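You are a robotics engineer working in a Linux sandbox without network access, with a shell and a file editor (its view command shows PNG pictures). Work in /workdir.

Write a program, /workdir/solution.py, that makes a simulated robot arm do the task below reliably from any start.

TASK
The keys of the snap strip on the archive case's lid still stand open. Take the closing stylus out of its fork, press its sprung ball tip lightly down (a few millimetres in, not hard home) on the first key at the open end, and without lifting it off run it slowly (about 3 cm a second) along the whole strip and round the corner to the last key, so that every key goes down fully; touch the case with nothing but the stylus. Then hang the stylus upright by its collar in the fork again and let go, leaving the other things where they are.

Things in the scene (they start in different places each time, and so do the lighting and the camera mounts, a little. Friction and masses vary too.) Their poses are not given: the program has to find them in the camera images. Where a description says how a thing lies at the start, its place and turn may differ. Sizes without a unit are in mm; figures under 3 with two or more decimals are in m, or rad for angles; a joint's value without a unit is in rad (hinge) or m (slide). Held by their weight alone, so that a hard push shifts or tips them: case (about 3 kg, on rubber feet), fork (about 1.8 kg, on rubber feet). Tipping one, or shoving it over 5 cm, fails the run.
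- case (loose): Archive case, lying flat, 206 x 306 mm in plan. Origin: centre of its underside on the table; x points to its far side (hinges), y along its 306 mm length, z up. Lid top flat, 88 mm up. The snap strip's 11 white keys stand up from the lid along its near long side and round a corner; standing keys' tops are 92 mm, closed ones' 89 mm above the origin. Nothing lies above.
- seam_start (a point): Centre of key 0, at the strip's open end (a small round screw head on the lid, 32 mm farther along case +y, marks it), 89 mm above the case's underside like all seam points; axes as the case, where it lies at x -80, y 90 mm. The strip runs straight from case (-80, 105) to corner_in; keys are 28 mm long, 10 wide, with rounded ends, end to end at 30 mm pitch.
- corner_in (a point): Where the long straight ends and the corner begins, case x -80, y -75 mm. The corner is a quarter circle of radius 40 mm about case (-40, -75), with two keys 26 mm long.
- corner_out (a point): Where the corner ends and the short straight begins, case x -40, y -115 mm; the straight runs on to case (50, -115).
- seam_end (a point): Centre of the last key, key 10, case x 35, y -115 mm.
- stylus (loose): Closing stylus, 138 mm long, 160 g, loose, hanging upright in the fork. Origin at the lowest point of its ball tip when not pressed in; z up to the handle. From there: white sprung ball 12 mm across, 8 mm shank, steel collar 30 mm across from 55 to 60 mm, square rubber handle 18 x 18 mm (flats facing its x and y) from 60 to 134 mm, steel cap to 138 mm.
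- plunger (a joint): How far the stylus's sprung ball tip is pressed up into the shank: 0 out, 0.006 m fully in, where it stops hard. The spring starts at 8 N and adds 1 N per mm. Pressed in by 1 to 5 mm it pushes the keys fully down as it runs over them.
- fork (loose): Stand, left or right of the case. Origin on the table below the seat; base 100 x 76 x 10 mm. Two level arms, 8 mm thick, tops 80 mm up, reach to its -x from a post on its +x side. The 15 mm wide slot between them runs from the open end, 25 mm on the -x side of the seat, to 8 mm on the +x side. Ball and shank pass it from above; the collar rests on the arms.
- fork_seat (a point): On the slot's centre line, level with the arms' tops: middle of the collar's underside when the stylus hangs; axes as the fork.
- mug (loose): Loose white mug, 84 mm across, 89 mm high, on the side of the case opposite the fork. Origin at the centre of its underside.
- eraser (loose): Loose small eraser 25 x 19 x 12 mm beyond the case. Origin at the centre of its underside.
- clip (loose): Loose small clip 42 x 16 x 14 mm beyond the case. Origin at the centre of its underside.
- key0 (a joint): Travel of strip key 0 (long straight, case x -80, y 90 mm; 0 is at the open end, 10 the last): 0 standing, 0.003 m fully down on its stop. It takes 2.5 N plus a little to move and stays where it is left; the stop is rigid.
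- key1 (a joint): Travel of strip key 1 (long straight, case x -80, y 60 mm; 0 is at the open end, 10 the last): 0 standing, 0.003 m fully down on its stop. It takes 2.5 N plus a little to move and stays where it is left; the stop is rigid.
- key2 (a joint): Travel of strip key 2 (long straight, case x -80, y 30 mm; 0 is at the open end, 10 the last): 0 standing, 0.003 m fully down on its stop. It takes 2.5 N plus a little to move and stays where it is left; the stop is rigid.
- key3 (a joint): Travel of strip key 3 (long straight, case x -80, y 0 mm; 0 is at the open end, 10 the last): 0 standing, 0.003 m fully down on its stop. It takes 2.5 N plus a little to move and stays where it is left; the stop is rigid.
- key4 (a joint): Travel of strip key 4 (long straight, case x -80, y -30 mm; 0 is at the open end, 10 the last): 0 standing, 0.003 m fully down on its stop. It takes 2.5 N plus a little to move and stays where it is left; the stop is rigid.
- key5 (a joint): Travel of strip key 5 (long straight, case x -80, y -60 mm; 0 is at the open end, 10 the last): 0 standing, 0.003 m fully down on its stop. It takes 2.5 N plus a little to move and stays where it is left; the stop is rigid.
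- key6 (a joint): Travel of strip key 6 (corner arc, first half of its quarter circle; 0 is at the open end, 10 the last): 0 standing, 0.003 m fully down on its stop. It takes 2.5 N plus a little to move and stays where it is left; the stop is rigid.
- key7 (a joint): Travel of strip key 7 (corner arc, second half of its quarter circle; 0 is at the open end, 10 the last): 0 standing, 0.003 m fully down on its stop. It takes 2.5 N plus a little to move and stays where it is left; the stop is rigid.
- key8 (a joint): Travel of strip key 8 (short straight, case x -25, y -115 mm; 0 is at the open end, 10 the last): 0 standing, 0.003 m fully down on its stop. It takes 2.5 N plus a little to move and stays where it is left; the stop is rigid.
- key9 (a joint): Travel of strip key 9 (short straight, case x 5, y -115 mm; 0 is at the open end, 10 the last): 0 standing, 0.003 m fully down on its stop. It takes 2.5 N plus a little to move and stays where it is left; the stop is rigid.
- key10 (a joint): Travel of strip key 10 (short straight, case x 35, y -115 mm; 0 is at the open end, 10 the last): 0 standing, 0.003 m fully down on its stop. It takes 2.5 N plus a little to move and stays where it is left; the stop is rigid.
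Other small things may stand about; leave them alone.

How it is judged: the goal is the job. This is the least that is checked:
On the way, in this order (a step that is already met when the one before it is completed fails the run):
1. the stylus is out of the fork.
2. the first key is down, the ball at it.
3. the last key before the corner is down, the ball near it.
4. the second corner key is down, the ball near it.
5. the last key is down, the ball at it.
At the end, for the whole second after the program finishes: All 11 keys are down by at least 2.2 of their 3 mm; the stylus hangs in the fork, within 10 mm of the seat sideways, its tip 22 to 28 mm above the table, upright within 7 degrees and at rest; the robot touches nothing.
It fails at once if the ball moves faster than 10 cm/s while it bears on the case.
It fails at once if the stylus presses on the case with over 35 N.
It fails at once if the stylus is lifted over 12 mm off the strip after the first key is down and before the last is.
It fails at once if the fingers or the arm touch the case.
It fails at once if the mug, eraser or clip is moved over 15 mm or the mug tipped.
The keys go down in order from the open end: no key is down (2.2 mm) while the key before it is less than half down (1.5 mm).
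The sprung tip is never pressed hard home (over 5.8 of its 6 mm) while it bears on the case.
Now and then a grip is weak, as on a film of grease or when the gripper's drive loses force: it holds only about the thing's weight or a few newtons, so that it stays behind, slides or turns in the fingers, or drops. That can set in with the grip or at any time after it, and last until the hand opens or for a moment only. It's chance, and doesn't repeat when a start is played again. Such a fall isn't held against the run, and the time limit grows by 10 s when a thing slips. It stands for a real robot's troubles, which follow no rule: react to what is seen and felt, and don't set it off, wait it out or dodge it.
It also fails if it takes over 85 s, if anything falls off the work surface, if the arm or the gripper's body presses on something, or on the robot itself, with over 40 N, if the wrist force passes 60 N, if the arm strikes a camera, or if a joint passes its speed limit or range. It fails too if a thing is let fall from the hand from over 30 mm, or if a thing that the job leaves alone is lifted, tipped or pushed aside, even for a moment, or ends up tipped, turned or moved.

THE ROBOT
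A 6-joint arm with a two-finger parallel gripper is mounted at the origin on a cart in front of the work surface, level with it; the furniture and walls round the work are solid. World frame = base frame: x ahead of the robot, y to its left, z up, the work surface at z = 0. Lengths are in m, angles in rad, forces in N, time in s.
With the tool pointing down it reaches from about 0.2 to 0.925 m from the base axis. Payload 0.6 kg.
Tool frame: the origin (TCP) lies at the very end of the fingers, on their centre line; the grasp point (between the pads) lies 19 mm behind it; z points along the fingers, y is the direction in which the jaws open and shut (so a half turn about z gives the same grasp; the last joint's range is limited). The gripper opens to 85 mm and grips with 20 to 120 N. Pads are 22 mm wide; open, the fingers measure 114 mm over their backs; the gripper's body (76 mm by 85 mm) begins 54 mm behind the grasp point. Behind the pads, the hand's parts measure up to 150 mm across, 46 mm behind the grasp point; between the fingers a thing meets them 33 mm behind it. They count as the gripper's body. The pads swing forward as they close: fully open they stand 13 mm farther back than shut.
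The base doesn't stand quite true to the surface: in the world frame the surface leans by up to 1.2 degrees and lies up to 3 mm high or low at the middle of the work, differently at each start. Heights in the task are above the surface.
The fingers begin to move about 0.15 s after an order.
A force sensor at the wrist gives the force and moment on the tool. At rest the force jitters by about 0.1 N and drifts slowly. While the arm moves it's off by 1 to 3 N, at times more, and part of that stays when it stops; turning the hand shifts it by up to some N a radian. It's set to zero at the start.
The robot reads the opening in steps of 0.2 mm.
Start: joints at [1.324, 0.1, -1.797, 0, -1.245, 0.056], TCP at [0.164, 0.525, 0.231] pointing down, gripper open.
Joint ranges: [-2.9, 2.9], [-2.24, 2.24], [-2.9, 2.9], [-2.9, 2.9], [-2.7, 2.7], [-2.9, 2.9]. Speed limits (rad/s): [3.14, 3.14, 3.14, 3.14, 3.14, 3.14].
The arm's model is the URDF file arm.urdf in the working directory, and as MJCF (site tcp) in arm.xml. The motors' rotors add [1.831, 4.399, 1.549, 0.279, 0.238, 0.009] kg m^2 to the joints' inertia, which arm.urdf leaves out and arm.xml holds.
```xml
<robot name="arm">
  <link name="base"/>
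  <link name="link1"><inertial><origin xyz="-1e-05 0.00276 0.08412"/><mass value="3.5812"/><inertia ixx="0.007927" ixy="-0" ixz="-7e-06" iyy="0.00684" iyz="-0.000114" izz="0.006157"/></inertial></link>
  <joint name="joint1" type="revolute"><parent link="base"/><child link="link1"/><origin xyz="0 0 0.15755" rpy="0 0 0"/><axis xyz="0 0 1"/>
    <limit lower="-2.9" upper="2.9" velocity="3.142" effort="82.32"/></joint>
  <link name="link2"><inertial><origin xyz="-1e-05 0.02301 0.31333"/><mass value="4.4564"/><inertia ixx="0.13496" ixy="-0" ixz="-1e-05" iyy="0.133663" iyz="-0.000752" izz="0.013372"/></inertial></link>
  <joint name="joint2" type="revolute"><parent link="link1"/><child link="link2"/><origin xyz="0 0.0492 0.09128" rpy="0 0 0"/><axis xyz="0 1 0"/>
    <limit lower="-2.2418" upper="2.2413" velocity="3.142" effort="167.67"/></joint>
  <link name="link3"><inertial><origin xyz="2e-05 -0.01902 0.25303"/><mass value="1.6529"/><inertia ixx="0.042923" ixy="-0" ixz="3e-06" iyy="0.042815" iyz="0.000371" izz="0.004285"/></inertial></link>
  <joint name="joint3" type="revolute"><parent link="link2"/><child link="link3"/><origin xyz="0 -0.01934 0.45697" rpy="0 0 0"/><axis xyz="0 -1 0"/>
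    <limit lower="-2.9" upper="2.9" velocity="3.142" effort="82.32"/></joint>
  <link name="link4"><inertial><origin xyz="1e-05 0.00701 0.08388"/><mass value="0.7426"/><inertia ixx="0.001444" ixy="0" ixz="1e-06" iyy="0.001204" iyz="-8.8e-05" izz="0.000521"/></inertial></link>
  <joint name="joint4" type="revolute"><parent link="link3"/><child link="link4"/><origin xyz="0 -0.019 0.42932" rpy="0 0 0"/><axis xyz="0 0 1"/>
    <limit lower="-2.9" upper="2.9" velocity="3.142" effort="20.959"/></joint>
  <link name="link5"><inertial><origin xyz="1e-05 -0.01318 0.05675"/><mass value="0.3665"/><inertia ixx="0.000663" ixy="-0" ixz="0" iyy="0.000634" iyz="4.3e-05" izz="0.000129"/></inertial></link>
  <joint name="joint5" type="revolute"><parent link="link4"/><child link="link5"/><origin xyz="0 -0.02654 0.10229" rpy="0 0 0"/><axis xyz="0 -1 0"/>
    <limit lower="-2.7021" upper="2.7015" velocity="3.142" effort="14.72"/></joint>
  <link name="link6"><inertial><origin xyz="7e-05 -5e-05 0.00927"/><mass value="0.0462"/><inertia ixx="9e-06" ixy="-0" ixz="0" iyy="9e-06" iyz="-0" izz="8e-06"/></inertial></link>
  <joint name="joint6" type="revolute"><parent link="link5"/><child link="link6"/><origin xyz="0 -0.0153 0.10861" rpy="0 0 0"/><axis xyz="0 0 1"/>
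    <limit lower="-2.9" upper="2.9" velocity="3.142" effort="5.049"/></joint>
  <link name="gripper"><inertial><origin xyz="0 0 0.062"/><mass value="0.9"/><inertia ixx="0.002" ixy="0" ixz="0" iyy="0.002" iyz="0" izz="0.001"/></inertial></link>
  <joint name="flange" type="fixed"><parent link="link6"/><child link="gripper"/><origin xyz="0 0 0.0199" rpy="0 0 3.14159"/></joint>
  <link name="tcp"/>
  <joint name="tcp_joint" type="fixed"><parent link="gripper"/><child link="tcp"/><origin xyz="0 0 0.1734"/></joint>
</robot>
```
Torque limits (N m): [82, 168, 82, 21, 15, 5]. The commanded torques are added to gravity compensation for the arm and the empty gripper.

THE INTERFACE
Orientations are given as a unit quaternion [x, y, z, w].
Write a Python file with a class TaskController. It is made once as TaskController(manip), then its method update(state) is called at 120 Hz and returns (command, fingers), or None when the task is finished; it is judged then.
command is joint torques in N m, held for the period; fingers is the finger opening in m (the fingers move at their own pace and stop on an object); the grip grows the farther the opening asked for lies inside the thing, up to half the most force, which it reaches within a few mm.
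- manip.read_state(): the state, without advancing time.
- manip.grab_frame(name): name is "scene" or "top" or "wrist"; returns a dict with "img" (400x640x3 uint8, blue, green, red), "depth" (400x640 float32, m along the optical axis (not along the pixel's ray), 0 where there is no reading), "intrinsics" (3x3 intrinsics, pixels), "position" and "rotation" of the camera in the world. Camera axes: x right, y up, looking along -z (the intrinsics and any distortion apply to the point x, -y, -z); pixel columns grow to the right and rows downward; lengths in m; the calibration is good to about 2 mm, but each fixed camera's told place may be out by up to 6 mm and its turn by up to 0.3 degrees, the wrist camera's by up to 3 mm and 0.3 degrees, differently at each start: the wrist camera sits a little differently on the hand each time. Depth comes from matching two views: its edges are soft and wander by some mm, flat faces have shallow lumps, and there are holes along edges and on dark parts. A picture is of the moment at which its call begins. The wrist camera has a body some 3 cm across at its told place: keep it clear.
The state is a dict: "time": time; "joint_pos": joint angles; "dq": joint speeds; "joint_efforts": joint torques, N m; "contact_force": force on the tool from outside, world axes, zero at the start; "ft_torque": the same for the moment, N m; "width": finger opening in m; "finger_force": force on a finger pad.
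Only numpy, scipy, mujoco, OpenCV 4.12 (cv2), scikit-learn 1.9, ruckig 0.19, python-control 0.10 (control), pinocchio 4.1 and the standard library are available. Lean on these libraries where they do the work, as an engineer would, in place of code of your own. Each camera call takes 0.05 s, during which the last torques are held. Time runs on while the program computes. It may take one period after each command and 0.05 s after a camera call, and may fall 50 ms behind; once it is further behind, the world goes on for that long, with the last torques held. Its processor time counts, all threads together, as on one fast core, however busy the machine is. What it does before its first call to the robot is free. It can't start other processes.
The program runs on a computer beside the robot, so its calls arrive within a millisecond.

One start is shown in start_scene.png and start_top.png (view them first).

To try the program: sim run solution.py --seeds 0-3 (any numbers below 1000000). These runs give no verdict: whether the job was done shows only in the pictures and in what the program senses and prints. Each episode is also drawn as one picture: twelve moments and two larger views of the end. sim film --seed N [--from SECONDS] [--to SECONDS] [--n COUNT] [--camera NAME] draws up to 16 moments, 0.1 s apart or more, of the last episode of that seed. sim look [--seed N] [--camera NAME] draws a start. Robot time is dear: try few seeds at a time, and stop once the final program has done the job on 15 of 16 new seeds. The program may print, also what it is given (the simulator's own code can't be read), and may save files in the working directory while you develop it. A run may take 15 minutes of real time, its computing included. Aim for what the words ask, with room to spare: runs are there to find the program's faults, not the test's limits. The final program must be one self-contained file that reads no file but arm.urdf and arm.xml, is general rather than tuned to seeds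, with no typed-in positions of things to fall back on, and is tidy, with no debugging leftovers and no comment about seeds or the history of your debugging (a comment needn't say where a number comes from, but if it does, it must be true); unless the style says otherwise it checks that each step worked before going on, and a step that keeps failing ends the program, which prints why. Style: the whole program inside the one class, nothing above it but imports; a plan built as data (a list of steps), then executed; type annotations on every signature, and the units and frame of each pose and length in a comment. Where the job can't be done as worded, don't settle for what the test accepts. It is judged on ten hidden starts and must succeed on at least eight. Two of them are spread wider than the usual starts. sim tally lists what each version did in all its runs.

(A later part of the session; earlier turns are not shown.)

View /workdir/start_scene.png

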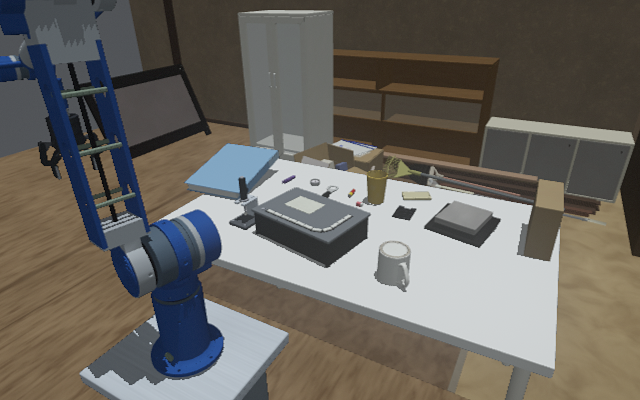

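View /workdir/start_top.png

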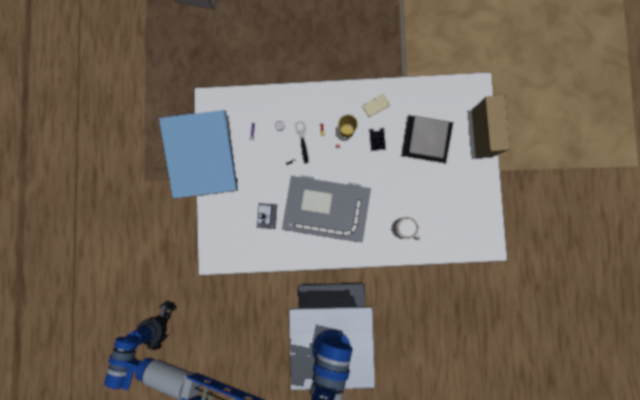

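```bash
cd /workdir; cat > solution.py <<'E'
from collections import Counter
from itertools import product
from typing import Any, Callable, Generator, Iterator, NamedTuple, Optional, Sequence

import cv2
import mujoco
import numpy as np
from numpy.linalg import inv, norm
from numpy.typing import ArrayLike
from scipy import ndimage
from scipy.optimize import least_squares
from scipy.spatial.transform import Rotation


class TaskController:
    """Closes the case's snap strip with the stylus and hangs the stylus back in its fork.

    Units are m, rad, N and s throughout. A pose is a 4x4 matrix, in the world frame unless its
    comment names another. The case, fork, stylus and tool frames are those of the task; a camera
    frame has x right, y down and z ahead. Steps and motions are generators that yield once per
    control period.
    """

    class Setback(Exception):
        """A check failed; the step's remedy is run."""

    class Lost(Setback):
        """The stylus is neither in the hand nor known to be in the fork."""

    class Step(NamedTuple):
        action: Callable[[], Iterator[None]]
        remedy: tuple[str, ...]  # steps that take this step's place when its check fails

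    class View(NamedTuple):
        shade: np.ndarray  # log of the brightness, so that a shadow leaves contrasts as they are
        depth: np.ndarray  # m along the optical axis
        intrinsics: np.ndarray  # pixels
        camera: np.ndarray  # camera pose, world frame
        tool: np.ndarray  # tool pose, world frame

    DT = 1 / 120  # s
    TRIES = 4  # failures of one step that end the program

    # Arm, per joint.
    COULOMB = np.array([1.06, 2.11, 0.92, 0.30, 0.16, 0.08])  # N m
    VISCOUS = np.array([0.8, 1.9, 0.6, 0.15, 0.1, 0.13])  # N m s/rad
    BANDWIDTH = np.array([38.0, 38.0, 42.0, 48.0, 48.0, 45.0])  # rad/s
    TOP_SPEED = np.array([1.2, 1.2, 1.2, 1.8, 1.8, 2.2])  # rad/s
    TORQUE_LIMIT = np.array([82.0, 168.0, 82.0, 21.0, 15.0, 5.0])  # N m
    COLLISION = 28.0  # N at the wrist

    # Hand.
    WIDE, AJAR, SHUT = 0.085, 0.042, 0.008  # finger openings, m
    DOWN = np.diag([1.0, -1.0, -1.0, 1.0])  # tool pose pointing down, in any frame whose z is up
    LENS = np.array([0.067, 0.007, -0.142])  # wrist camera, tool frame, m
    # Outline of the half-open hand and the wrist as sections (z, half x, half y), tool frame, m.
    HAND = ((0.0, 0.011, 0.030), (-0.038, 0.014, 0.040), (-0.065, 0.020, 0.065),
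            (-0.090, 0.038, 0.065), (-0.170, 0.042, 0.045), (-0.320, 0.050, 0.050))
    REACH = 0.090  # from the TCP to the ball tip in the usual grip, m
    REACH_AT_PALM = 0.069  # the same length, below which the cap has slid up to the palm, m
    GRIP = 30.0  # least pad force of a sound grip, N

    # Case: heights above its underside and places in its frame, m.
    CASE_SIZE = (0.206, 0.306)
    LID, KEY_DOWN, KEY_UP = 0.088, 0.089, 0.092
    CORNER, RADIUS = (-0.040, -0.075), 0.040
    # Lengths along the strip, m; places on it count from the centre of key 0.
    LONG, ARC, SHORT = 0.165, RADIUS * np.pi / 2, 0.075
    KEYS = np.r_[0.03 * np.arange(6), LONG + ARC * np.array([0.25, 0.75]),
                 LONG + ARC + 0.015 + 0.03 * np.arange(3)]

    # Stylus and fork.
    LENGTH = 0.138  # ball tip to cap, m
    WEIGHT = np.array([0.0, 0.0, -1.57])  # world frame, N
    ARMS, HANGING, CARRY = 0.080, 0.025, 0.135  # above the table: fork arms, hung tip, carried tip, m
    HOVER, PLUNGE = 0.006, 0.003  # tip above a closed key; ball pressed into the shank, m
    KNEE = 6.5  # more than moves a key and less than moves the plunger, N
    PRESS = 11.0  # spring force at PLUNGE, N
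    STROKE_SPEED = 0.03  # m/s

    CELL = 0.005  # height map cell, m
    MAP_HALF = np.array([0.9, 0.9])  # height map extent to each side of its frame's origin, m

    def __init__(self, manip: Any) -> None:
        self.manip = manip
        self.model = mujoco.MjModel.from_xml_path("arm.xml")
        self.model.opt.gravity[:] = 0  # the robot compensates gravity itself
        self.data = mujoco.MjData(self.model)

        self.state: dict[str, Any] = {}
        self.q_ref, self.dq_ref, self.ddq_ref, self.integral = np.zeros((4, 6))  # rad, rad/s, rad/s^2, rad
        self.fingers = self.WIDE  # m
        self.load = np.zeros(3)  # expected force on the tool, world frame, N
        self.tare = np.zeros(3)  # wrist force out of contact, world frame, N
        self.resting = False  # send only the load's torques, which are safe to hold while computing

        self.camera_fix = np.eye(4)  # true wrist camera pose, in the told camera's frame
        self.case = np.eye(4)  # world frame
        self.fork = np.eye(4)  # world frame
        self.skyline = np.zeros((1, 1))  # height map of the things on the table, case frame, m
        self.fork_guesses: list[np.ndarray] = []  # points on the table, world frame, m
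        self.hung = np.eye(4)  # stylus pose when last seen in the fork, world frame
        self.hold: Optional[np.ndarray] = None  # stylus pose in the tool frame, while it is held
        self.hang_turn = 0.0  # yaw at which the stylus is to be hung, fork frame, rad
        self.lost_at = np.zeros(3)  # TCP when the stylus was missed, world frame, m
        self.progress = 0.0  # length of strip run over, m
        self.sink = 0.0  # felt height of the pressed stylus over a closed key's top, m

        regrip = ("reseat", "ease_off")
        rehang = ("hang", "check_hang")
        self.steps = {
            "survey": self.Step(self.survey, ("survey",)),
            "locate_case": self.Step(self.locate_case, ("locate_case",)),
            "locate_fork": self.Step(self.locate_fork, ("locate_fork",)),
            "take": self.Step(self.take, (*rehang, "take")),
            "carry": self.Step(self.carry, (*rehang, "take", "carry")),
            "press": self.Step(self.press, (*regrip, "press")),
            "stroke": self.Step(self.stroke, (*regrip, "press", "stroke")),
            "ease_off": self.Step(self.ease_off, regrip),
            "reseat": self.Step(self.reseat, ("reseat",)),
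            "hang": self.Step(self.hang, ("hang",)),
            "check_hang": self.Step(self.check_hang, ("take", *rehang)),
            "check_keys": self.Step(self.check_keys, ("take", "carry", "press", "stroke", "ease_off",
                                                      *rehang, "check_keys")),
            "retrieve": self.Step(self.retrieve, ("retrieve",)),
        }
        self.plan = ["survey", "locate_case", "locate_fork", "take", "carry", "press", "stroke",
                     "ease_off", *rehang, "check_keys"]
        self.plan_after_loss = ["retrieve", *rehang, "check_keys"]
        self.program = self.execute()

    def update(self, state: dict[str, Any]) -> Optional[tuple[np.ndarray, float]]:
        if not self.state:
            self.q_ref = np.array(state["joint_pos"])
        self.state = state
        try:
            next(self.program)
        except StopIteration:
            return None
        return self.servo(), self.fingers

    def execute(self) -> Iterator[None]:
        """Runs the plan, putting a step's remedy in its place whenever its check fails."""
        queue, failures = list(self.plan), Counter()
        while queue:
            name = queue.pop(0)
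            try:
                yield from self.steps[name].action()
            except self.Setback as trouble:
                print(f"{self.state['time']:.1f} s, {name}: {trouble}")
                yield from self.brake()
                failures[name] += 1
                if failures[name] >= self.TRIES:
                    print(f"Giving up: {name} failed {self.TRIES} times, last because {trouble}.")
                    return
                if isinstance(trouble, self.Lost):
                    self.hold, self.load, self.lost_at = None, np.zeros(3), self.tool()[:3, 3]
                    queue = list(self.plan_after_loss)
                else:
                    queue = [*self.steps[name].remedy, *queue]
        print(f"Done at {self.state['time']:.1f} s: all keys are down and the stylus hangs in the fork.")

    def require(self, condition: Any, complaint: str) -> None:
        if not condition:
            raise self.Setback(complaint)

    # ---------------------------------------------------------------- steps

    def survey(self) -> Iterator[None]:
        """Finds the case and likely places of the fork, roughly, and maps what stands about."""
        view = yield from self.look("top")
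        points = self.cloud(view)  # world frame, m
        points = points[(points[:, 0] > 0.26) & (points[:, 2] > -0.04)]
        table = self.fit_plane(points[points[:, 2] < 0.03][::5], (0.012, 0.006, 0.004, 0.003))
        table = table @ self.pose((0.5, 0, 0))  # world frame
        heights = self.height_map(self.apply(inv(table), points))
        lid = cv2.morphologyEx(np.uint8(abs(heights - self.LID) < 0.012), cv2.MORPH_CLOSE, np.ones((3, 3)))
        boxes = [cv2.minAreaRect(np.float32(self.cell_centres(blob)))
                 for blob in self.blobs(cv2.morphologyEx(lid, cv2.MORPH_OPEN, np.ones((9, 9))))]
        misfits = [norm(np.sort(box[1]) - self.CASE_SIZE) for box in boxes]  # m
        self.require(boxes and min(misfits) < 0.04, "no lid of the case's size is in sight")
        centre, sides, degrees = boxes[np.argmin(misfits)]
        yaw = self.wrap(np.radians(degrees + 90 * (sides[0] > sides[1])), np.pi)  # strip on the near side
        self.case = table @ self.pose((*centre, 0), (0, 0, yaw))

        heights = self.height_map(self.apply(inv(self.case), points))
        guesses = []
        for level in (0.115, 0.055):  # m: the stylus alone, then the fork with it
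            for blob in self.blobs(cv2.morphologyEx(np.uint8(heights > level), cv2.MORPH_CLOSE, np.ones((2, 2)))):
                top = heights[blob].max()
                place = self.cell_centres(blob & (heights > top - 0.03)).mean(0)  # case frame, m
                beside = abs(place[1]) > self.CASE_SIZE[1] / 2 and abs(place[0]) < 0.25
                if beside and 3 < blob.sum() < 300:
                    guesses.append((abs(top - self.HANGING - self.LENGTH), *place))
        self.require(guesses, "nothing like the fork stands beside the case")
        self.fork_guesses = [self.apply(self.case, (x, y, 0)) for _, x, y in sorted(guesses)]
        self.skyline = ndimage.median_filter(heights, 3)

    def locate_case(self) -> Iterator[None]:
        """Fits the keys in two views a quarter turn apart; their disagreement calibrates the camera."""
        views, cases = [], []
        for turn in (np.pi / 2, 0.0):
            yield from self.view_case(turn)
            views.append((yield from self.look()))
            cases.append(self.fit_case(views[-1]))

        def corrected(fix: np.ndarray) -> list[np.ndarray]:
            """Each view's case pose, world frame, if the camera is off by fix (m, rad; camera frame)."""
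            return [view.camera @ self.pose(fix[:3], fix[3:]) @ inv(view.camera) @ case
                    for view, case in zip(views, cases)]

        def residuals(fix: np.ndarray) -> np.ndarray:
            first, second = corrected(fix)
            gap, middle = inv(first) @ second, np.array([-0.05, -0.03, self.KEY_UP])  # case frame, m
            return np.r_[(self.apply(gap, middle) - middle) / 3e-4, self.rotvec(gap) / 1e-3,
                         fix[:3] / 0.002, fix[3:] / 0.003]

        result = least_squares(residuals, np.zeros(6), x_scale=1e-3)
        self.require(norm(result.fun) < 10, "the two views of the keys disagree")
        self.camera_fix = self.pose(result.x[:3], result.x[3:])
        self.case = corrected(result.x)[1]

    def locate_fork(self) -> Iterator[None]:
        """Looks straight down on the likeliest place and fits the fork and the stylus in it."""
        guess = self.fork_guesses.pop(0)
        self.fork_guesses.append(guess)
        yield from self.swing(self.solve(self.overhead(guess, 0.36), self.q_ref))
        view = yield from self.look()
        spot = self.case @ self.pose(self.apply(inv(self.case), guess) * (1, 1, 0))  # world frame
        hung = self.fit_hung(view, spot)
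        self.require(hung is not None, "no stylus stands at the likely place of the fork")
        foot = hung @ self.pose((0, 0, -self.HANGING))  # world frame
        points = self.apply(inv(foot), self.cloud(view))
        arms = points[(abs(points[:, 2] - self.ARMS) < 0.005) & (norm(points[:, :2], axis=1) < 0.055)]
        self.require(len(arms) > 300, "the fork's arms are not in sight")
        x, y, z = arms.mean(0)  # lies towards the post, m
        self.fit_fork(view, foot @ self.pose((0, 0, z - self.ARMS), (0, 0, np.arctan2(y, x))))
        self.hung = hung
        self.skyline[self.near_fork(0.05)] = self.ARMS

    def take(self) -> Iterator[None]:
        """Grips the handle from above and lifts the stylus out, checking that it comes along."""
        bearing = np.arctan2(self.fork[1, 3], self.fork[0, 3])  # of the fork from the base, rad
        self.hang_turn = self.wrap(self.yaw(self.fork) - bearing / 2, np.pi) + bearing / 2 - self.yaw(self.fork)
        twist = self.wrap(self.yaw(self.fork) + self.hang_turn - self.yaw(self.hung), 2 * np.pi)
        stylus = self.hung @ self.pose(rotvec=(0, 0, twist - self.wrap(twist, np.pi / 2)))  # world frame
        grip = self.pose((0, 0, self.REACH)) @ self.DOWN  # tool pose, stylus frame
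        self.fingers = self.AJAR
        yield from self.line(stylus @ self.pose((0, 0, 0.075)) @ grip, 0.35)
        yield from self.line(stylus @ grip, 0.15)
        yield from self.close_on(inv(grip))
        for rise in (0.012, self.CARRY - self.HANGING):  # m
            yield from self.line(stylus @ self.pose((0, 0, rise)) @ grip)
            yield from self.check_hold()
            self.require(self.held_within(0.003, 0.04), "the stylus slid in the fingers")
            self.require(self.state["finger_force"] > self.GRIP, "the grip has lost its force")

    def carry(self) -> Iterator[None]:
        """Takes the stylus to where the stroke begins, by way of the bare middle of the lid."""
        above = self.on_strip(self.resume_at(), self.CARRY - self.KEY_DOWN)
        via = self.apply(self.case, (0, 0, self.CARRY + self.REACH))  # TCP, world frame, m
        far_side = self.apply(inv(self.case), self.fork[:3, 3])[1] < 0
        yield from self.line(above, 0.35, via if far_side else None)
        yield from self.check_hold()
        self.require(self.held_within(0.012, 0.1), "the stylus slid in the fingers")

    def press(self) -> Iterator[None]:
        """Pushes the key under the ball down to its stop, then the ball PLUNGE into the shank."""
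        self.progress = self.resume_at()
        yield from self.line(self.on_strip(self.progress, self.HOVER), 0.08)
        self.tare = yield from self.mean_force()
        touched = yield from self.lower(self.KNEE, self.HOVER + 0.0025, 0.008)
        self.require(touched, "the ball met no resistance at the key's stop")
        felt = self.apply(inv(self.case) @ self.tool(), self.hold[:3, 3])[2] - self.KEY_DOWN  # m
        self.require(felt < 0.002, "the ball was stopped above the key's stop")
        self.sink = felt - self.PLUNGE
        self.load = self.WEIGHT + self.PRESS * self.case[:3, 2]
        yield from self.line(self.on_strip(self.progress, self.sink))
        push = self.push((yield from self.mean_force()))
        self.require(abs(push - self.PRESS) < 1.7, f"the ball presses with {push:.1f} N")

    def stroke(self) -> Iterator[None]:
        """Runs the pressed ball to the last key, watching the spring force and the grip."""
        speed, push, end = 0.0, self.PRESS, self.KEYS[-1]
        while self.progress < end:
            speed = min(self.STROKE_SPEED, speed + 0.1 * self.DT, np.sqrt(0.2 * (end - self.progress)) + 1e-3)
            self.progress += speed * self.DT
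            yield from self.track(self.on_strip(self.progress, self.sink))
            push += 0.1 * (self.push(self.state["contact_force"]) - push)
            self.require(abs(push - self.PRESS) < 2.3, f"the ball presses with {push:.1f} N")
            self.require(self.state["finger_force"] > self.GRIP, "the grip has lost its force")
        yield from self.wait(0.2)

    def reseat(self) -> Iterator[None]:
        """Restores the push after a slip. A grip that is still weak lets the cap ride up to the
        palm; pinned there, the stylus stays upright on the strip while the fingers grip afresh."""
        self.load = self.WEIGHT
        bearing = yield from self.lower(self.PRESS - 1.0, 0.045, 0.010)
        self.require(bearing, "the stylus takes no load")
        self.load = self.WEIGHT + self.PRESS * self.case[:3, 2]
        yield from self.check_hold()
        if self.hold[2, 3] < self.REACH_AT_PALM:
            self.fingers = self.AJAR
            yield from self.wait(0.17)
            yield from self.close_on(self.hold)
            self.load = self.WEIGHT + self.PRESS * self.case[:3, 2]

    def ease_off(self) -> Iterator[None]:
        """Raises the ball just clear of the key and checks that it came up with the hand."""
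        self.load = self.WEIGHT
        yield from self.line(self.raised(self.PLUNGE + self.HOVER), 0.04)
        yield from self.check_hold()
        tip = self.apply(inv(self.case) @ self.tool(), self.hold[:3, 3])  # case frame, m
        self.require(tip[2] > self.KEY_DOWN + 0.002, "the stylus stayed down on the strip")

    def hang(self) -> Iterator[None]:
        """Lowers the ball through the slot until the collar bears on the arms, then lets go."""
        if self.hold is None:
            return
        x, y, height = self.apply(inv(self.fork) @ self.tool(), self.hold[:3, 3])  # tip, fork frame, m
        if np.hypot(x, y) > 0.004 or height > self.ARMS:
            yield from self.line(self.raised(max(self.CARRY - height, 0)))
            yield from self.line(self.over_seat(self.CARRY), 0.35)
            yield from self.check_hold()
            height = self.ARMS + 0.008
            yield from self.line(self.over_seat(height), 0.15)
        self.tare = yield from self.mean_force()
        if not (yield from self.lower(3.5, height - self.HANGING - 0.004, 0.03)):
            yield from self.lower(2.2, 0.008, 0.008)
        yield from self.check_hold()
        stylus = inv(self.fork) @ self.tool() @ self.hold  # fork frame
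        if abs(stylus[2, 3] - self.HANGING) > 0.0025 or stylus[2, 2] < np.cos(0.1):
            yield from self.line(self.raised(self.CARRY - stylus[2, 3]), 0.1)
            raise self.Setback("the collar did not come to rest on the arms")
        self.hold, self.load, self.fingers = None, np.zeros(3), self.AJAR
        yield from self.wait(0.5)
        self.require(self.state["width"] > 0.03, "the fingers did not open")
        yield from self.line(self.tool() @ self.pose((0, 0, -0.09)), 0.2)

    def check_hang(self) -> Iterator[None]:
        """Checks from above that the stylus hangs upright at the seat."""
        if not (yield from self.inspect_fork()):
            raise self.Lost("the stylus does not hang in the fork")
        offset = norm((inv(self.fork) @ self.hung)[:2, 3])  # of the cap, m
        self.require(offset < 0.006, f"the stylus hangs {offset * 1e3:.0f} mm from the seat")

    def check_keys(self) -> Iterator[None]:
        """Measures how far each key stands out of the lid beside it."""
        yield from self.view_case(0.0)
        view = yield from self.look()
        self.case = self.fit_case(view)
        points = self.apply(inv(self.case), self.cloud(view))  # case frame, m
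        points = points[abs(points[:, 2] - self.KEY_DOWN) < 0.008]
        travels = []  # m
        for place in self.KEYS:
            x, y, z = self.apply(inv(self.strip(place)), points).T
            top, lid = (abs(y) < 0.01) & (abs(x) < 0.003), (abs(y) < 0.01) & (abs(abs(x) - 0.013) < 0.004)
            seen = top.any() and lid.any()
            travels.append(self.KEY_UP - self.LID - np.median(z[top]) + np.median(z[lid]) if seen else 0.0)
        print("Keys down by (mm):", *(f"{travel * 1e3:.1f}" for travel in travels))
        standing = np.flatnonzero(np.array(travels) < 0.0022)
        if len(standing):
            self.progress = self.KEYS[max(standing[0] - 1, 0)]
            raise self.Setback(f"keys {standing.tolist()} are not down")

    def retrieve(self) -> Iterator[None]:
        """Picks up a dropped stylus with a slanted hand and turns it upright over the fork."""
        self.hold, self.load, self.fingers = None, np.zeros(3), self.WIDE
        yield from self.wait(0.5)
        if (yield from self.inspect_fork()):
            return
        lying = None  # stylus pose, world frame
        for ahead in (0.0, 0.15, -0.12):  # m
            yield from self.travel(self.overhead(self.lost_at + (ahead, 0, 0), 0.48))
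            lying = self.fit_lying((yield from self.look()))
            if lying is not None:
                break
        self.require(lying is not None, "the dropped stylus is not in sight")
        handle = self.apply(lying, (0, 0, self.REACH))  # world frame, m
        yield from self.travel(self.overhead(handle + (0.03, 0, 0), max(handle[2] + 0.3, 0.38)))
        lying = self.fit_lying((yield from self.look()))
        self.require(lying is not None, "the dropped stylus is not in sight from close by")

        posture, approach, grasp, hold = self.plan_pick(lying)
        self.fingers = self.AJAR
        yield from self.swing(posture)
        yield from self.line(approach, 0.3)
        self.tare = yield from self.mean_force()
        if (yield from self.lower(4.0, norm(approach[:3, 3] - grasp[:3, 3]), 0.03)):
            yield from self.line(approach)
            raise self.Setback("the fingers met something on the way down")
        yield from self.close_on(hold)
        yield from self.line(approach, 0.1)
        yield from self.line(self.kinematics(posture)[0], 0.3)
        yield from self.check_hold()
        yield from self.swing(self.plan_righting())

    # ---------------------------------------------------------------- parts of steps

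    def strip(self, place: float) -> np.ndarray:
        """Pose of a closed key's top at a place along the strip (m), case frame; the stroke runs along its -y."""
        angle = np.clip((place - self.LONG) / self.RADIUS, 0, np.pi / 2)
        x = self.CORNER[0] - self.RADIUS * np.cos(angle) + max(0, place - self.LONG - self.ARC)
        y = self.CORNER[1] - self.RADIUS * np.sin(angle) + max(0, self.LONG - place)
        return self.pose((x, y, self.KEY_DOWN), (0, 0, angle))

    def on_strip(self, place: float, height: float) -> np.ndarray:
        """Tool pose, world frame, with the tip at a height (m) over a place (m) on the strip.
        The jaws turn with the corner so that the keys' drag bears on the pads' faces."""
        share = np.clip((place - self.LONG + 0.01) / (self.ARC + 0.02), 0, 1)
        turn = np.pi / 2 * share * share * (3 - 2 * share)
        return self.case @ self.pose(self.strip(place)[:3, 3] + (0, 0, height), (0, 0, turn)) @ inv(self.hold)

    def resume_at(self) -> float:
        """Centre of the last key the ball has passed, m along the strip."""
        return self.KEYS[self.KEYS <= self.progress][-1]

    def over_seat(self, height: float) -> np.ndarray:
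        """Tool pose, world frame, with the upright stylus over the seat, its tip at a height (m) over the table."""
        return self.fork @ self.pose((0, 0, height), (0, 0, self.hang_turn)) @ inv(self.hold)

    def overhead(self, point: np.ndarray, height: float) -> np.ndarray:
        """Tool pose, world frame, with the wrist camera at a height (m) right over a world point (m)."""
        return self.pose((point[0], point[1], height)) @ self.DOWN @ self.pose(-self.LENS)

    def raised(self, rise: float) -> np.ndarray:
        """The commanded tool pose, world frame, moved by rise (m) along the table's normal."""
        return self.pose(rise * self.case[:3, 2]) @ self.kinematics(self.q_ref)[0]

    def push(self, force: np.ndarray) -> float:
        """Upward contact force (N) in a wrist reading (world frame, N)."""
        return (force - self.tare) @ self.case[:3, 2]

    def held_within(self, slide: float, tilt: float) -> bool:
        """Whether the stylus is within slide (m) and tilt (rad) of the usual grip."""
        return abs(self.hold[2, 3] - self.REACH) < slide and abs(self.hold[0, 2]) < tilt

    def view_case(self, turn: float) -> Iterator[None]:
        """Brings the wrist camera over the strip with the hand at a yaw (rad, case frame)."""
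        self.fingers = self.WIDE
        spot = self.pose((-0.008, 0.01, 0.39), (0, 0, turn))  # camera place, case frame, m
        yield from self.swing(self.solve(self.case @ spot @ self.DOWN @ self.pose(-self.LENS), self.q_ref))

    def inspect_fork(self) -> Generator[None, None, bool]:
        """Looks down on the fork, updates its pose and tells whether the stylus hangs in it."""
        yield from self.line(self.raised(max(0.22 - self.tool()[2, 3], 0)), 0.35)
        self.fingers = self.WIDE
        yield from self.travel(self.overhead(self.fork[:3, 3], 0.37))
        view = yield from self.look()
        self.fit_fork(view, self.fork)
        hung = self.fit_hung(view, self.fork)
        if hung is not None:
            self.hung = hung
        return hung is not None

    def close_on(self, hold: np.ndarray) -> Iterator[None]:
        """Grips the handle; hold is where the stylus should then be, tool frame."""
        self.fingers = self.SHUT
        yield from self.wait(0.55)
        width = self.state["width"]  # m
        if not 0.015 < width < 0.021:
            self.hold, self.fingers = None, self.AJAR
            yield from self.wait(0.5)
            raise self.Lost(f"the fingers closed to {width * 1e3:.0f} mm, not on the handle's flats")
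        self.hold, self.load = hold, self.WEIGHT

    def check_hold(self) -> Iterator[None]:
        """Measures where the stylus is in the hand."""
        self.hold = self.fit_hold((yield from self.look()))

    def plan_pick(self, lying: np.ndarray) -> tuple[np.ndarray, np.ndarray, np.ndarray, np.ndarray]:
        """For a lying stylus (world frame): joint angles (rad) high over it, the tool poses just over
        and at the grasp (world frame), and the stylus's pose in that grasp (tool frame)."""
        up = self.case[:3, 2]
        for slant, skew, reach in product((0.8, 0.55, 0.3), (0, 0.25, -0.25), (0.090, 0.075, 0.110)):  # rad, rad, m
            towards_ball = np.arctan2(-lying[1, 2], -lying[0, 2]) + skew - self.yaw(self.case)  # rad
            grasp = self.case @ self.pose(rotvec=(0, 0, towards_ball)) @ self.DOWN @ self.pose(rotvec=(0, slant, 0))
            grasp[:3, 3] = self.apply(lying, (0, 0, reach)) + 0.002 * up
            route = [self.pose(rise * up) @ grasp for rise in np.linspace(0.3 - grasp[2, 3], 0, 9)]
            posture = self.find_posture(route)
            if posture is not None:
                tilt = np.arccos(-lying[:3, 2] @ grasp[:3, 2])  # of the stylus from the tool's axis, rad
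                hold = self.pose(rotvec=(0, tilt, 0)) @ self.pose((0, 0, reach)) @ self.DOWN
                return posture, self.pose(0.035 * up) @ grasp, grasp, hold
        raise self.Setback("the hand has no room to reach the dropped stylus")

    def plan_righting(self) -> np.ndarray:
        """Joint angles (rad) that hold the stylus upright high over the seat, with a free way down."""
        for self.hang_turn in np.radians([180, 0, 90, -90, 135, -135, 45, -45]):
            posture = self.find_posture([self.over_seat(height) for height in np.linspace(0.22, self.HANGING, 7)])
            if posture is not None:
                return posture
        raise self.Setback("the arm cannot turn the stylus upright over the fork")

    def find_posture(self, route: Sequence[np.ndarray]) -> Optional[np.ndarray]:
        """Joint angles (rad) at the first of some tool poses (world frame), such that both the swing
        there and the route on from there are free."""
        if not all(self.is_clear(pose) for pose in route):
            return None
        bearing = np.arctan2(route[0][1, 3], route[0][0, 3])  # rad
        wrists = product(((0, -1.3), (2.5, 1.3), (-2.5, 1.3)), (0, 2, -2))  # rad
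        for seed in [self.q_ref, *(np.array([bearing, 0, -1.8, *bend, roll]) for bend, roll in wrists)]:
            try:
                postures = [self.solve(route[0], seed)]
                for pose in route[1:]:
                    postures.append(self.solve(pose, postures[-1]))
            except self.Setback:
                continue
            smooth = abs(np.diff(postures, axis=0)).max(initial=0) < 0.35 and postures[0][2] < 0
            if smooth and all(self.is_clear(self.kinematics(q)[0]) for q in np.linspace(self.q_ref, postures[0], 20)[1:]):
                return postures[0]
        return None

    def is_clear(self, tool: np.ndarray) -> bool:
        """Whether the hand at a tool pose (world frame) keeps off the mapped things and the arm's base."""
        rim = np.array([(x, y) for x, y in product((-1, 0, 1), (-1, -0.5, 0, 0.5, 1))])
        points = [np.c_[rim * (x, y), np.full(len(rim), z)] for z, x, y in self.HAND]
        points.append(self.LENS + 0.022 * np.array(list(product((-1, 1), repeat=3))))
        points = self.apply(tool, np.vstack(points))  # world frame, m
        local = self.apply(inv(self.case), points)  # case frame, m
        return norm(points[:, :2], axis=1).min() > 0.16 and (local[:, 2] > self.ground(local) + 0.002).all()

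    # ---------------------------------------------------------------- perception

    def look(self, camera: str = "wrist") -> Generator[None, None, "TaskController.View"]:
        """Takes a picture with the arm at rest."""
        yield from self.wait(0.12)
        self.resting = True
        yield
        self.resting = False
        frame = self.manip.grab_frame(camera)
        pose = self.pose(frame["position"], Rotation.from_quat(frame["rotation"]).as_rotvec()) @ self.DOWN
        if camera == "wrist":
            pose = pose @ self.camera_fix
        return self.View(np.log(frame["img"].mean(2) + 8), frame["depth"], frame["intrinsics"], pose, self.tool())

    def cloud(self, view: View, stride: int = 1) -> np.ndarray:
        """The depth readings as points, world frame, m."""
        depth = view.depth[::stride, ::stride]
        rows, columns = np.nonzero(depth)
        rays = np.c_[columns * stride, rows * stride, np.ones(len(rows))] @ inv(view.intrinsics).T
        return self.apply(view.camera, rays * depth[rows, columns, None])

    def shade_at(self, view: View, points: np.ndarray) -> np.ndarray:
        """Log brightness where world points (m) appear; NaN outside the picture."""
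        pixels = self.apply(inv(view.camera), points.reshape(-1, 3)) @ view.intrinsics.T
        where = (pixels[:, 1::-1] / pixels[:, 2:]).T
        return ndimage.map_coordinates(view.shade, where, order=1, cval=np.nan).reshape(points.shape[:-1])

    def height_map(self, points: np.ndarray) -> np.ndarray:
        """Greatest height (m) of the points (m) in each cell, in the points' own frame."""
        heights = np.zeros(np.int32(2 * self.MAP_HALF / self.CELL), np.float32)
        points = points[(abs(points[:, :2]) < self.MAP_HALF - self.CELL).all(1)]
        np.maximum.at(heights, self.cells(points), points[:, 2])
        return heights

    def cells(self, points: np.ndarray) -> tuple[np.ndarray, ...]:
        """Map indices of points (m, the map's frame)."""
        inside = np.clip(points[:, :2], -self.MAP_HALF, self.MAP_HALF - 2 * self.CELL)
        return tuple(np.int32((inside + self.MAP_HALF) / self.CELL).T)

    def cell_centres(self, mask: np.ndarray) -> np.ndarray:
        """Places (m, the map's frame) of the marked cells."""
        return (np.argwhere(mask) + 0.5) * self.CELL - self.MAP_HALF

    @staticmethod
    def blobs(mask: np.ndarray) -> list[np.ndarray]:
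        count, labels = cv2.connectedComponents(np.uint8(mask))
        return [labels == label for label in range(1, count)]

    def near_fork(self, radius: float) -> np.ndarray:
        """Mask of the map cells within radius (m) of the fork's seat that stand higher than its arms."""
        seat = self.apply(inv(self.case), self.fork[:3, 3])[:2]  # case frame, m
        distance = norm(self.cell_centres(np.ones(self.skyline.shape)) - seat, axis=1)
        return (distance.reshape(self.skyline.shape) < radius) & (self.skyline > self.ARMS)

    def ground(self, points: np.ndarray) -> np.ndarray:
        """Height (m) of what stood at, or within a cell or two of, some points (case frame, m)."""
        rows, columns = self.cells(points)
        near = [np.take(self.skyline, (rows + i) * self.skyline.shape[1] + columns + j, mode="clip")
                for i, j in product((-1, 0, 1), repeat=2)]
        heights = np.max(near, axis=0)
        on_case = (abs(points[:, :2]) < np.array(self.CASE_SIZE) / 2 + 0.006).all(1)
        return np.where(on_case, self.LID, np.where(heights > 0.009, heights, 0))

    def fit_plane(self, points: np.ndarray, bands: Sequence[float]) -> np.ndarray:
        """Pose of a nearly level plane in its points' frame, keeping ever narrower bands (m) of them."""
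        self.require(len(points) > 500, "too little of the table is in sight")
        design, keep = np.c_[points[:, :2], np.ones(len(points))], np.ones(len(points), bool)
        for band in (*bands, bands[-1]):
            slope_x, slope_y, height = fit = np.linalg.lstsq(design[keep], points[keep, 2], rcond=None)[0]
            keep = abs(points[:, 2] - design @ fit) < band
        return self.pose((0, 0, height), (slope_y, -slope_x, 0))

    def rectangle(self, centre: np.ndarray, size: tuple[float, float], count: int) -> np.ndarray:
        """Edge points (m) and outward normals, side by side, of a rectangle (m) at a pose, in that pose's frame."""
        normals = np.repeat([[1, 0, 0], [-1, 0, 0], [0, 1, 0], [0, -1, 0]], count, axis=0)
        along = np.tile(np.linspace(-0.33, 0.33, count), 4)[:, None] * normals[:, [1, 0, 2]]
        return np.c_[self.apply(centre, (normals / 2 + along) * (*size, 0)), normals @ centre[:3, :3].T]

    def fit_outline(self, view: View, guess: np.ndarray, outline: np.ndarray, reach: float,
                    turns: ArrayLike) -> tuple[np.ndarray, float]:
        """Shifts (by up to reach, m) and turns (rad) a pose (world frame) in its plane until the picture
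        darkens along each normal of its outline. Returns it, and the share of edges found."""
        points, normals = outline[:, :3], outline[:, 3:]
        grid = np.arange(-reach, reach + 1e-6, 0.001)
        shifts = np.array(list(product(grid, grid, [0])))  # m
        scores = []
        for turn in turns:
            turned, edges = guess @ self.pose(rotvec=(0, 0, turn)), points + shifts[:, None]
            bright, dark = (self.shade_at(view, self.apply(turned, edges + side * normals)) for side in (-0.001, 0.001))
            scores.append(np.nan_to_num(np.clip(bright - dark, -0.5, 0.5)).mean(1))
        turn, shift = np.unravel_index(np.argmax(scores), np.shape(scores))
        pose = guess @ self.pose(rotvec=(0, 0, turns[turn])) @ self.pose(shifts[shift])

        across = np.linspace(-0.002, 0.002, 21)  # m
        # Unknowns: shift in x and y, turn, and a growth of the whole outline that takes up blur.
        design = np.c_[normals[:, :2], np.cross(points, normals)[:, 2], np.ones(len(points))]
        for _ in range(2):
            profiles = self.shade_at(view, self.apply(pose, points[:, None] + across[:, None] * normals[:, None]))
            falls = np.nan_to_num(-np.diff(profiles)).clip(0)
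            found = falls.sum(1) > 0.2
            offsets = falls**2 @ (across[1:] + across[:-1]) / 2 / ((falls**2).sum(1) + 1e-12)  # m
            errors = np.zeros(len(points))  # m
            for _ in range(5):
                weights = found / np.sqrt(1 + (errors / 4e-4) ** 2)
                fit = np.linalg.lstsq(design * weights[:, None], offsets * weights, rcond=None)[0]
                errors = design @ fit - offsets
            pose = pose @ self.pose((*fit[:2], 0), (0, 0, fit[2]))
        return pose, np.mean(found & (abs(errors) < 8e-4))

    def fit_case(self, view: View) -> np.ndarray:
        """Case pose, world frame: height and lean from the lid and table, place from the straights' keys."""
        points = self.apply(inv(self.case), self.cloud(view, 3))  # case frame, m
        points[(abs(points[:, :2] - (0.015, 0.02)) < (0.07, 0.115)).all(1), 2] -= self.LID
        points = points[(abs(points) < (0.35, 0.35, 0.02)).all(1)]
        level = self.case @ self.fit_plane(points, (0.006, 0.003, 0.002))
        top = self.pose((0, 0, self.KEY_UP - self.KEY_DOWN))  # key frame
        keys = np.vstack([self.rectangle(self.strip(place) @ top, (0.010, 0.028), 3)
                          for place in np.delete(self.KEYS, [6, 7])])
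        case, share = self.fit_outline(view, level, keys, 0.018, np.radians([-2, 0, 2]))
        self.require(share > 0.6, "the keys are not where the lid should have them")
        return case

    def fit_fork(self, view: View, guess: np.ndarray) -> None:
        """Updates the fork's pose from the dark outline of its base, starting at a guess (world frame)."""
        base = self.rectangle(self.pose((0.005, 0, 0.010)), (0.100, 0.076), 12)  # fork frame, m
        fork, share = self.fit_outline(view, guess, base * (1, 1, 1, -1, -1, -1), 0.008, np.radians(np.arange(-14, 15, 2)))
        self.require(share > 0.5, "the fork's base is not in sight")
        self.fork = fork

    def fit_hung(self, view: View, spot: np.ndarray) -> Optional[np.ndarray]:
        """Pose (world frame) of a stylus that hangs near a spot on the table (world frame), if one does."""
        points = self.apply(inv(spot), self.cloud(view))  # spot frame, m
        cap = points[(abs(points[:, 2] - self.HANGING - self.LENGTH + 0.001) < 0.005) & (norm(points[:, :2], axis=1) < 0.05)]
        if len(cap) < 200:
            return None
        guess = spot @ self.pose((*np.median(cap[:, :2], axis=0), self.HANGING))
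        handle = self.rectangle(self.pose((0, 0, 0.132)), (0.018, 0.018), 6)  # stylus frame, m
        return self.fit_outline(view, guess, handle * (1, 1, 1, -1, -1, -1), 0.002, np.radians(np.arange(-45, 45, 5)))[0]

    @staticmethod
    def stylus_distance(points: np.ndarray) -> np.ndarray:
        """Signed distance (m) of points (stylus frame, m) from the stylus's surface."""
        x, y, z = np.moveaxis(points, -1, 0)
        radius = np.hypot(x, y)
        nearest = np.hypot(radius, z - 0.006) - 0.006
        for side, low, high in ((radius - 0.004, 0.006, 0.06), (radius - 0.015, 0.055, 0.06),
                                (np.maximum(abs(x), abs(y)) - 0.009, 0.06, 0.134), (radius - 0.007, 0.13, 0.138)):
            end = np.maximum(low - z, z - high)
            nearest = np.minimum(nearest, np.hypot(side.clip(0), end.clip(0)) + np.maximum(side, end).clip(None, 0))
        return nearest

    def fit_stylus(self, points: np.ndarray, guess: np.ndarray, free: list[int]) -> tuple[np.ndarray, np.ndarray]:
        """Stylus pose in its points' frame and their distances (m) from it. Of the shifts (0-2) and
        turns (3-5) of the guess about its handle, only those listed as free are fitted."""
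        handle = self.pose((0, 0, self.REACH))  # stylus frame

        def moved(values: np.ndarray) -> np.ndarray:
            twist = np.zeros(6)
            twist[free] = values
            return guess @ handle @ self.pose(twist[:3], 30 * twist[3:]) @ inv(handle)

        def distances(values: np.ndarray) -> np.ndarray:
            return self.stylus_distance(self.apply(inv(moved(values)), points))

        result = least_squares(distances, np.zeros(len(free)), loss="cauchy", f_scale=0.001, x_scale=0.003,
                               ftol=1e-4, max_nfev=25)
        return moved(result.x), result.fun

    def fit_hold(self, view: View) -> np.ndarray:
        """Stylus pose, tool frame. The pads leave it free only to slide and turn in the tool's xz plane."""
        points = self.apply(inv(view.tool), self.cloud(view))  # tool frame, m
        points = points[(abs(points - (0, 0, -0.007)) < (0.05, 0.005, 0.060)).all(1)]
        points = points[::len(points) // 900 + 1]
        # The handle's near face is the line that most of these points lie on.
        tilts = np.arctan2(-self.hold[0, 2], -self.hold[2, 2]) + np.radians(np.arange(-30, 31))
        bins = np.arange(-0.02, 0.04, 0.0015)  # m
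        votes = [np.histogram(points @ (np.cos(tilt), 0, -np.sin(tilt)), bins)[0] for tilt in tilts]
        tilt, face = np.unravel_index(np.argmax(votes), np.shape(votes))
        axis = self.pose(rotvec=(0, tilts[tilt], 0)) @ self.pose((bins[face] + 0.00075 - 0.009, 0, 0))
        guesses = [axis @ self.pose((0, 0, reach)) @ self.DOWN for reach in np.arange(0.058, 0.14, 0.001)]
        misfits = [abs(self.stylus_distance(self.apply(inv(guess), points))).clip(0, 0.002).sum() for guess in guesses]
        self.require(len(points) > 100, "the wrist camera sees nothing between the fingers")
        hold, distances = self.fit_stylus(points, guesses[np.argmin(misfits)], [0, 2, 4])
        self.require(np.sum(abs(distances) < 0.0015) > 100, "what is between the fingers is unlike the stylus")
        return hold

    def fit_lying(self, view: View) -> Optional[np.ndarray]:
        """Pose (world frame) of the stylus among things that were not there at the start, if it is in sight."""
        filled = cv2.medianBlur(view.depth, 3)
        step = cv2.morphologyEx(filled, cv2.MORPH_GRADIENT, np.ones((3, 3)))  # m
        crisp = view._replace(depth=view.depth * ((step < 0.008) & (view.depth > 0.2)))
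        points = self.apply(inv(self.case), self.cloud(crisp))  # case frame, m
        points = points[(points[:, 2] > 0.008) & (points[:, 2] < 0.16)]
        points = points[points[:, 2] > self.ground(points) + 0.008]
        marked = cv2.dilate(np.uint8(self.height_map(points) > 0), np.ones((3, 3)))
        groups = sorted((points[blob[self.cells(points)]] for blob in self.blobs(marked)), key=len)
        for group in groups[:-4:-1]:
            if len(group) < 150:
                break
            group = group[::len(group) // 500 + 1]
            centre = group.mean(0)
            line = np.linalg.svd(group - centre, full_matrices=False)[2][0]
            fits = []
            for axis, middle in product((line, -line), (0.080, 0.095)):  # the centre's z, stylus frame, m
                lean = Rotation.align_vectors([axis, (0, 0, 1)], [(0, 0, 1), (1, 0, 0)], [np.inf, 1])[0]
                guess = self.pose(centre, lean.as_rotvec()) @ self.pose((-0.008, 0, -middle))
                fits.append(self.fit_stylus(group, guess, [0, 1, 2, 3, 4, 5]))
            pose, distances = fits[np.argmin([abs(fit[1]).clip(0, 0.004).mean() for fit in fits])]
            if np.mean(abs(distances) < 0.002) > 0.7 and np.ptp(group @ line) > 0.06:
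                return self.case @ pose
        return None

    # ---------------------------------------------------------------- motion

    def servo(self) -> np.ndarray:
        """Joint torques (N m): computed torque about the reference, with friction and load fed forward."""
        q, dq = np.asarray(self.state["joint_pos"]), np.asarray(self.state["dq"])
        torque = -self.kinematics(q)[1][:3].T @ self.load
        if self.resting:
            return torque
        error = self.q_ref - self.dq_ref * self.DT - q  # the reference is that of the period's end, rad
        rate_error = self.dq_ref - self.ddq_ref * self.DT / 2 - dq
        self.integral = np.clip(self.integral + 4 * error * self.DT, -0.004, 0.004)
        wanted = self.ddq_ref + self.BANDWIDTH**2 * (error + self.integral) + 1.6 * self.BANDWIDTH * rate_error
        self.data.qvel[:] = self.dq_ref
        mujoco.mj_forward(self.model, self.data)
        inertial = np.zeros(6)
        mujoco.mj_mulM(self.model, self.data, inertial, wanted)
        friction = 0.9 * self.COULOMB * np.tanh(self.dq_ref / 0.004) + self.VISCOUS * self.dq_ref
        return np.clip(torque + inertial + self.data.qfrc_bias + friction, -self.TORQUE_LIMIT, self.TORQUE_LIMIT)

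    def set_reference(self, q: np.ndarray) -> None:
        """Makes q (rad) the joint angles to be reached at the end of this period."""
        dq = (q - self.q_ref) / self.DT
        self.ddq_ref = np.clip((dq - self.dq_ref) / self.DT, -15, 15)
        self.q_ref, self.dq_ref = q, dq

    def tick(self, q: np.ndarray) -> Iterator[None]:
        """One period towards joint angles q (rad), watching for a loss of the stylus or a collision."""
        before = norm(self.state["contact_force"])
        self.set_reference(q)
        yield
        if self.hold is not None and self.state["width"] < 0.012:
            raise self.Lost("the stylus has left the fingers")
        self.require(not before < self.COLLISION <= norm(self.state["contact_force"]), "the hand ran into something")

    def track(self, goal: np.ndarray) -> Iterator[None]:
        """One period towards a nearby tool pose, world frame."""
        q = self.solve(goal, self.q_ref)
        self.require(abs(q - self.q_ref).max() < 2.8 * self.DT, "the path needs too fast a joint motion")
        yield from self.tick(q)

    def wait(self, seconds: float) -> Iterator[None]:
        for _ in range(round(seconds / self.DT)):
            yield from self.tick(self.q_ref)

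    def brake(self) -> Iterator[None]:
        """Brings an interrupted motion to rest."""
        speed = self.dq_ref
        for share in np.linspace(1, 0, 3 + int(abs(speed).max() / 6.0 / self.DT)):
            self.set_reference(self.q_ref + share * speed * self.DT)
            yield

    def mean_force(self) -> Generator[None, None, np.ndarray]:
        """Wrist force at rest, world frame, N."""
        readings = []
        for _ in self.wait(0.25):
            readings.append(self.state["contact_force"])
            yield
        return np.mean(readings[10:], axis=0)

    def ramp(self, seconds: float) -> np.ndarray:
        """Minimum-jerk progress from 0 to 1, one value per period."""
        time = np.linspace(0, 1, int(seconds / self.DT) + 2)[1:]
        return time**3 * (10 - 15 * time + 6 * time**2)

    def swing(self, posture: np.ndarray) -> Iterator[None]:
        """Moves straight in joint space to the given angles (rad)."""
        start, span = self.q_ref, abs(posture - self.q_ref)
        for share in self.ramp(max(0.3, 1.9 * (span / self.TOP_SPEED).max(), np.sqrt(2.3 * span[:3].max()))):
            yield from self.tick(start + share * (posture - start))

    def travel(self, goal: np.ndarray) -> Iterator[None]:
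        """Swings to a tool pose (world frame) by a way that keeps the hand off the mapped things."""
        posture = self.find_posture([goal])
        self.require(posture is not None, "there is no free way to the viewpoint")
        yield from self.swing(posture)

    def line(self, goal: np.ndarray, speed: float = 0.25, via: Optional[np.ndarray] = None) -> Iterator[None]:
        """Moves the tool to a pose (world frame) at up to speed (m/s): straight, or bowed towards via (world frame, m)."""
        start = self.kinematics(self.q_ref)[0]
        first, last, turn = start[:3, 3], goal[:3, 3], self.rotvec(goal @ inv(start))
        via = (first + last) / 2 if via is None else via
        length = norm(via - first) + norm(last - via)  # m
        if length < 2e-4 and norm(turn) < 1e-3:
            return
        for share in self.ramp(max(0.3, 1.9 * length / speed, np.sqrt(7 * length), 1.3 * norm(turn))):
            pose = self.pose(rotvec=share * turn) @ start
            pose[:3, 3] = (1 - share) ** 2 * first + 2 * share * (1 - share) * via + share**2 * last
            yield from self.track(pose)

    def lower(self, force: float, travel: float, speed: float) -> Generator[None, None, bool]:
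        """Descends by up to travel (m) at speed (m/s); tells whether an upward force (N) stopped it."""
        start, gone, pace = self.kinematics(self.q_ref)[0], 0.0, 0.0
        push = self.push(self.state["contact_force"])
        while gone < travel and push < force:
            pace = min(speed, pace + 0.15 * self.DT, np.sqrt(0.3 * (travel - gone)) + 0.002)
            gone += pace * self.DT
            yield from self.track(self.pose(-gone * self.case[:3, 2]) @ start)
            push += 0.35 * (self.push(self.state["contact_force"]) - push)
        return push >= force

    # ---------------------------------------------------------------- geometry

    def kinematics(self, q: np.ndarray) -> tuple[np.ndarray, np.ndarray]:
        """Tool pose and Jacobian (linear over angular), world frame, at joint angles q (rad)."""
        self.data.qpos[:] = q
        mujoco.mj_kinematics(self.model, self.data)
        mujoco.mj_comPos(self.model, self.data)
        pose, jacobian = np.eye(4), np.zeros((6, 6))
        mujoco.mj_jacSite(self.model, self.data, jacobian[:3], jacobian[3:], 0)
        pose[:3, :3], pose[:3, 3] = self.data.site_xmat[0].reshape(3, 3), self.data.site_xpos[0]
        return pose, jacobian

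    def tool(self) -> np.ndarray:
        """Measured tool pose, world frame."""
        return self.kinematics(self.state["joint_pos"])[0]

    def solve(self, goal: np.ndarray, q: np.ndarray) -> np.ndarray:
        """Joint angles (rad), within their ranges, that reach a tool pose (world frame), starting from q."""
        for _ in range(40):
            pose, jacobian = self.kinematics(q)
            error = np.r_[goal[:3, 3] - pose[:3, 3], self.rotvec(goal @ pose.T * 0 + goal[:, :3] @ pose[:, :3].T)]
            step = np.linalg.solve(jacobian.T @ jacobian + 1e-6 * np.eye(6), jacobian.T @ error)
            q = q + step / max(1, abs(step).max() / 0.4)
            if abs(error).max() < 1e-4:
                self.require((abs(q) < self.model.jnt_range[:, 1] - 0.05).all(), "a joint would pass its range")
                return q
        raise self.Setback("a pose is out of reach")

    @staticmethod
    def pose(shift: ArrayLike = (0, 0, 0), rotvec: ArrayLike = (0, 0, 0)) -> np.ndarray:
        """Pose from a shift (m) and a rotation vector (rad)."""
        matrix = np.eye(4)
        matrix[:3, :3], matrix[:3, 3] = cv2.Rodrigues(np.array(rotvec, float))[0], shift
        return matrix

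    @staticmethod
    def apply(pose: np.ndarray, points: ArrayLike) -> np.ndarray:
        """Points (m) given in a pose's own frame, in the frame that the pose is given in."""
        return np.asarray(points) @ pose[:3, :3].T + pose[:3, 3]

    @staticmethod
    def rotvec(pose: np.ndarray) -> np.ndarray:
        """Rotation vector (rad) of a pose or a rotation matrix."""
        return Rotation.from_matrix(pose[:3, :3]).as_rotvec()

    @staticmethod
    def yaw(pose: np.ndarray) -> float:
        """Bearing (rad) of a pose's x axis."""
        return np.arctan2(pose[1, 0], pose[0, 0])

    @staticmethod
    def wrap(angle: float, period: float) -> float:
        """The angle (rad) nearest zero among those a whole number of periods away."""
        return (angle + period / 2) % period - period / 2
E
sed -i 's/self.rotvec(goal @ pose.T \* 0 + goal\[:, :3\] @ pose\[:, :3\].T)/self.rotvec(goal[:3, :3] @ pose[:3, :3].T)/' solution.py
cat > dev/off.py <<'E'
import sys,pickle,glob,time,numpy as np
sys.path.insert(0,'.')
from solution import TaskController as T
from scipy.spatial.transform import Rotation
np.set_printoptions(precision=1,suppress=True,linewidth=170)
def show(T): return np.r_[T[:3,3]*1e3,np.degrees(Rotation.from_matrix(T[:3,:3]).as_euler('xyz'))]
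def V(f): return T.View(np.log(f['img'].mean(2)+8),f['depth'],f['intrinsics'],f['pose'],f['tcp'])
inv=np.linalg.inv
if __name__=='__main__':
  for fn in sorted(glob.glob('data/r_*')):
    D=pickle.load(open(fn,'rb')); fr=D['fr']; s=T(None); s.case=D['case']; s.fork=D['fork']; print(fn)
    ts=[]
    sh=[]; o=s.fit_outline
    def fo(*a):
        r=o(*a); sh.append(round(float(r[1]),2)); return r
    s.fit_outline=fo
    t=time.time(); s.fit_case(V(fr[1])); ts.append(time.time()-t)
    if len(fr)>12: print('  case',show(inv(s.case)@s.fit_case(V(fr[12]))))
    for i in (3,11):
        if i<len(fr):
            t=time.time(); s.fit_fork(V(fr[i]),D['fork']); h=s.fit_hung(V(fr[i]),s.fork); ts.append(time.time()-t); print('  fork',show(inv(D['fork'])@s.fork),'hung',show(inv(s.fork)@h))
    out=[]
    for f in fr[4:11]:
        s.hold=s.pose((0,0,.09))@s.DOWN; t=time.time(); h=s.fit_hold(V(f)); dt=time.time()-t; out.append((h[0,3]*1e3,h[2,3]*1e3,np.degrees(h[0,2])))
    print('  hold',*np.array(out).T,np.array(ts+[dt])*1e3,sh)
E
OMP_NUM_THREADS=1 python dev/off.py
```

```text
data/r_213874297.pkl
Traceback (most recent call last):
  File "/workdir/dev/off.py", line 18, in <module>
    if len(fr)>12: print('  case',show(inv(s.case)@s.fit_case(V(fr[12]))))
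                                                   ~~~~~~~~~~^^^^^^^^^^^
  File "/workdir/solution.py", line 642, in fit_case
    self.require(share > 0.6, "the keys are not where the lid should have them")
    ~~~~~~~~~~~~^^^^^^^^^^^^^^^^^^^^^^^^^^^^^^^^^^^^^^^^^^^^^^^^^^^^^^^^^^^^^^^^
  File "/workdir/solution.py", line 165, in require
    raise self.Setback(complaint)
solution.TaskController.Setback: the keys are not where the lid should have them
```

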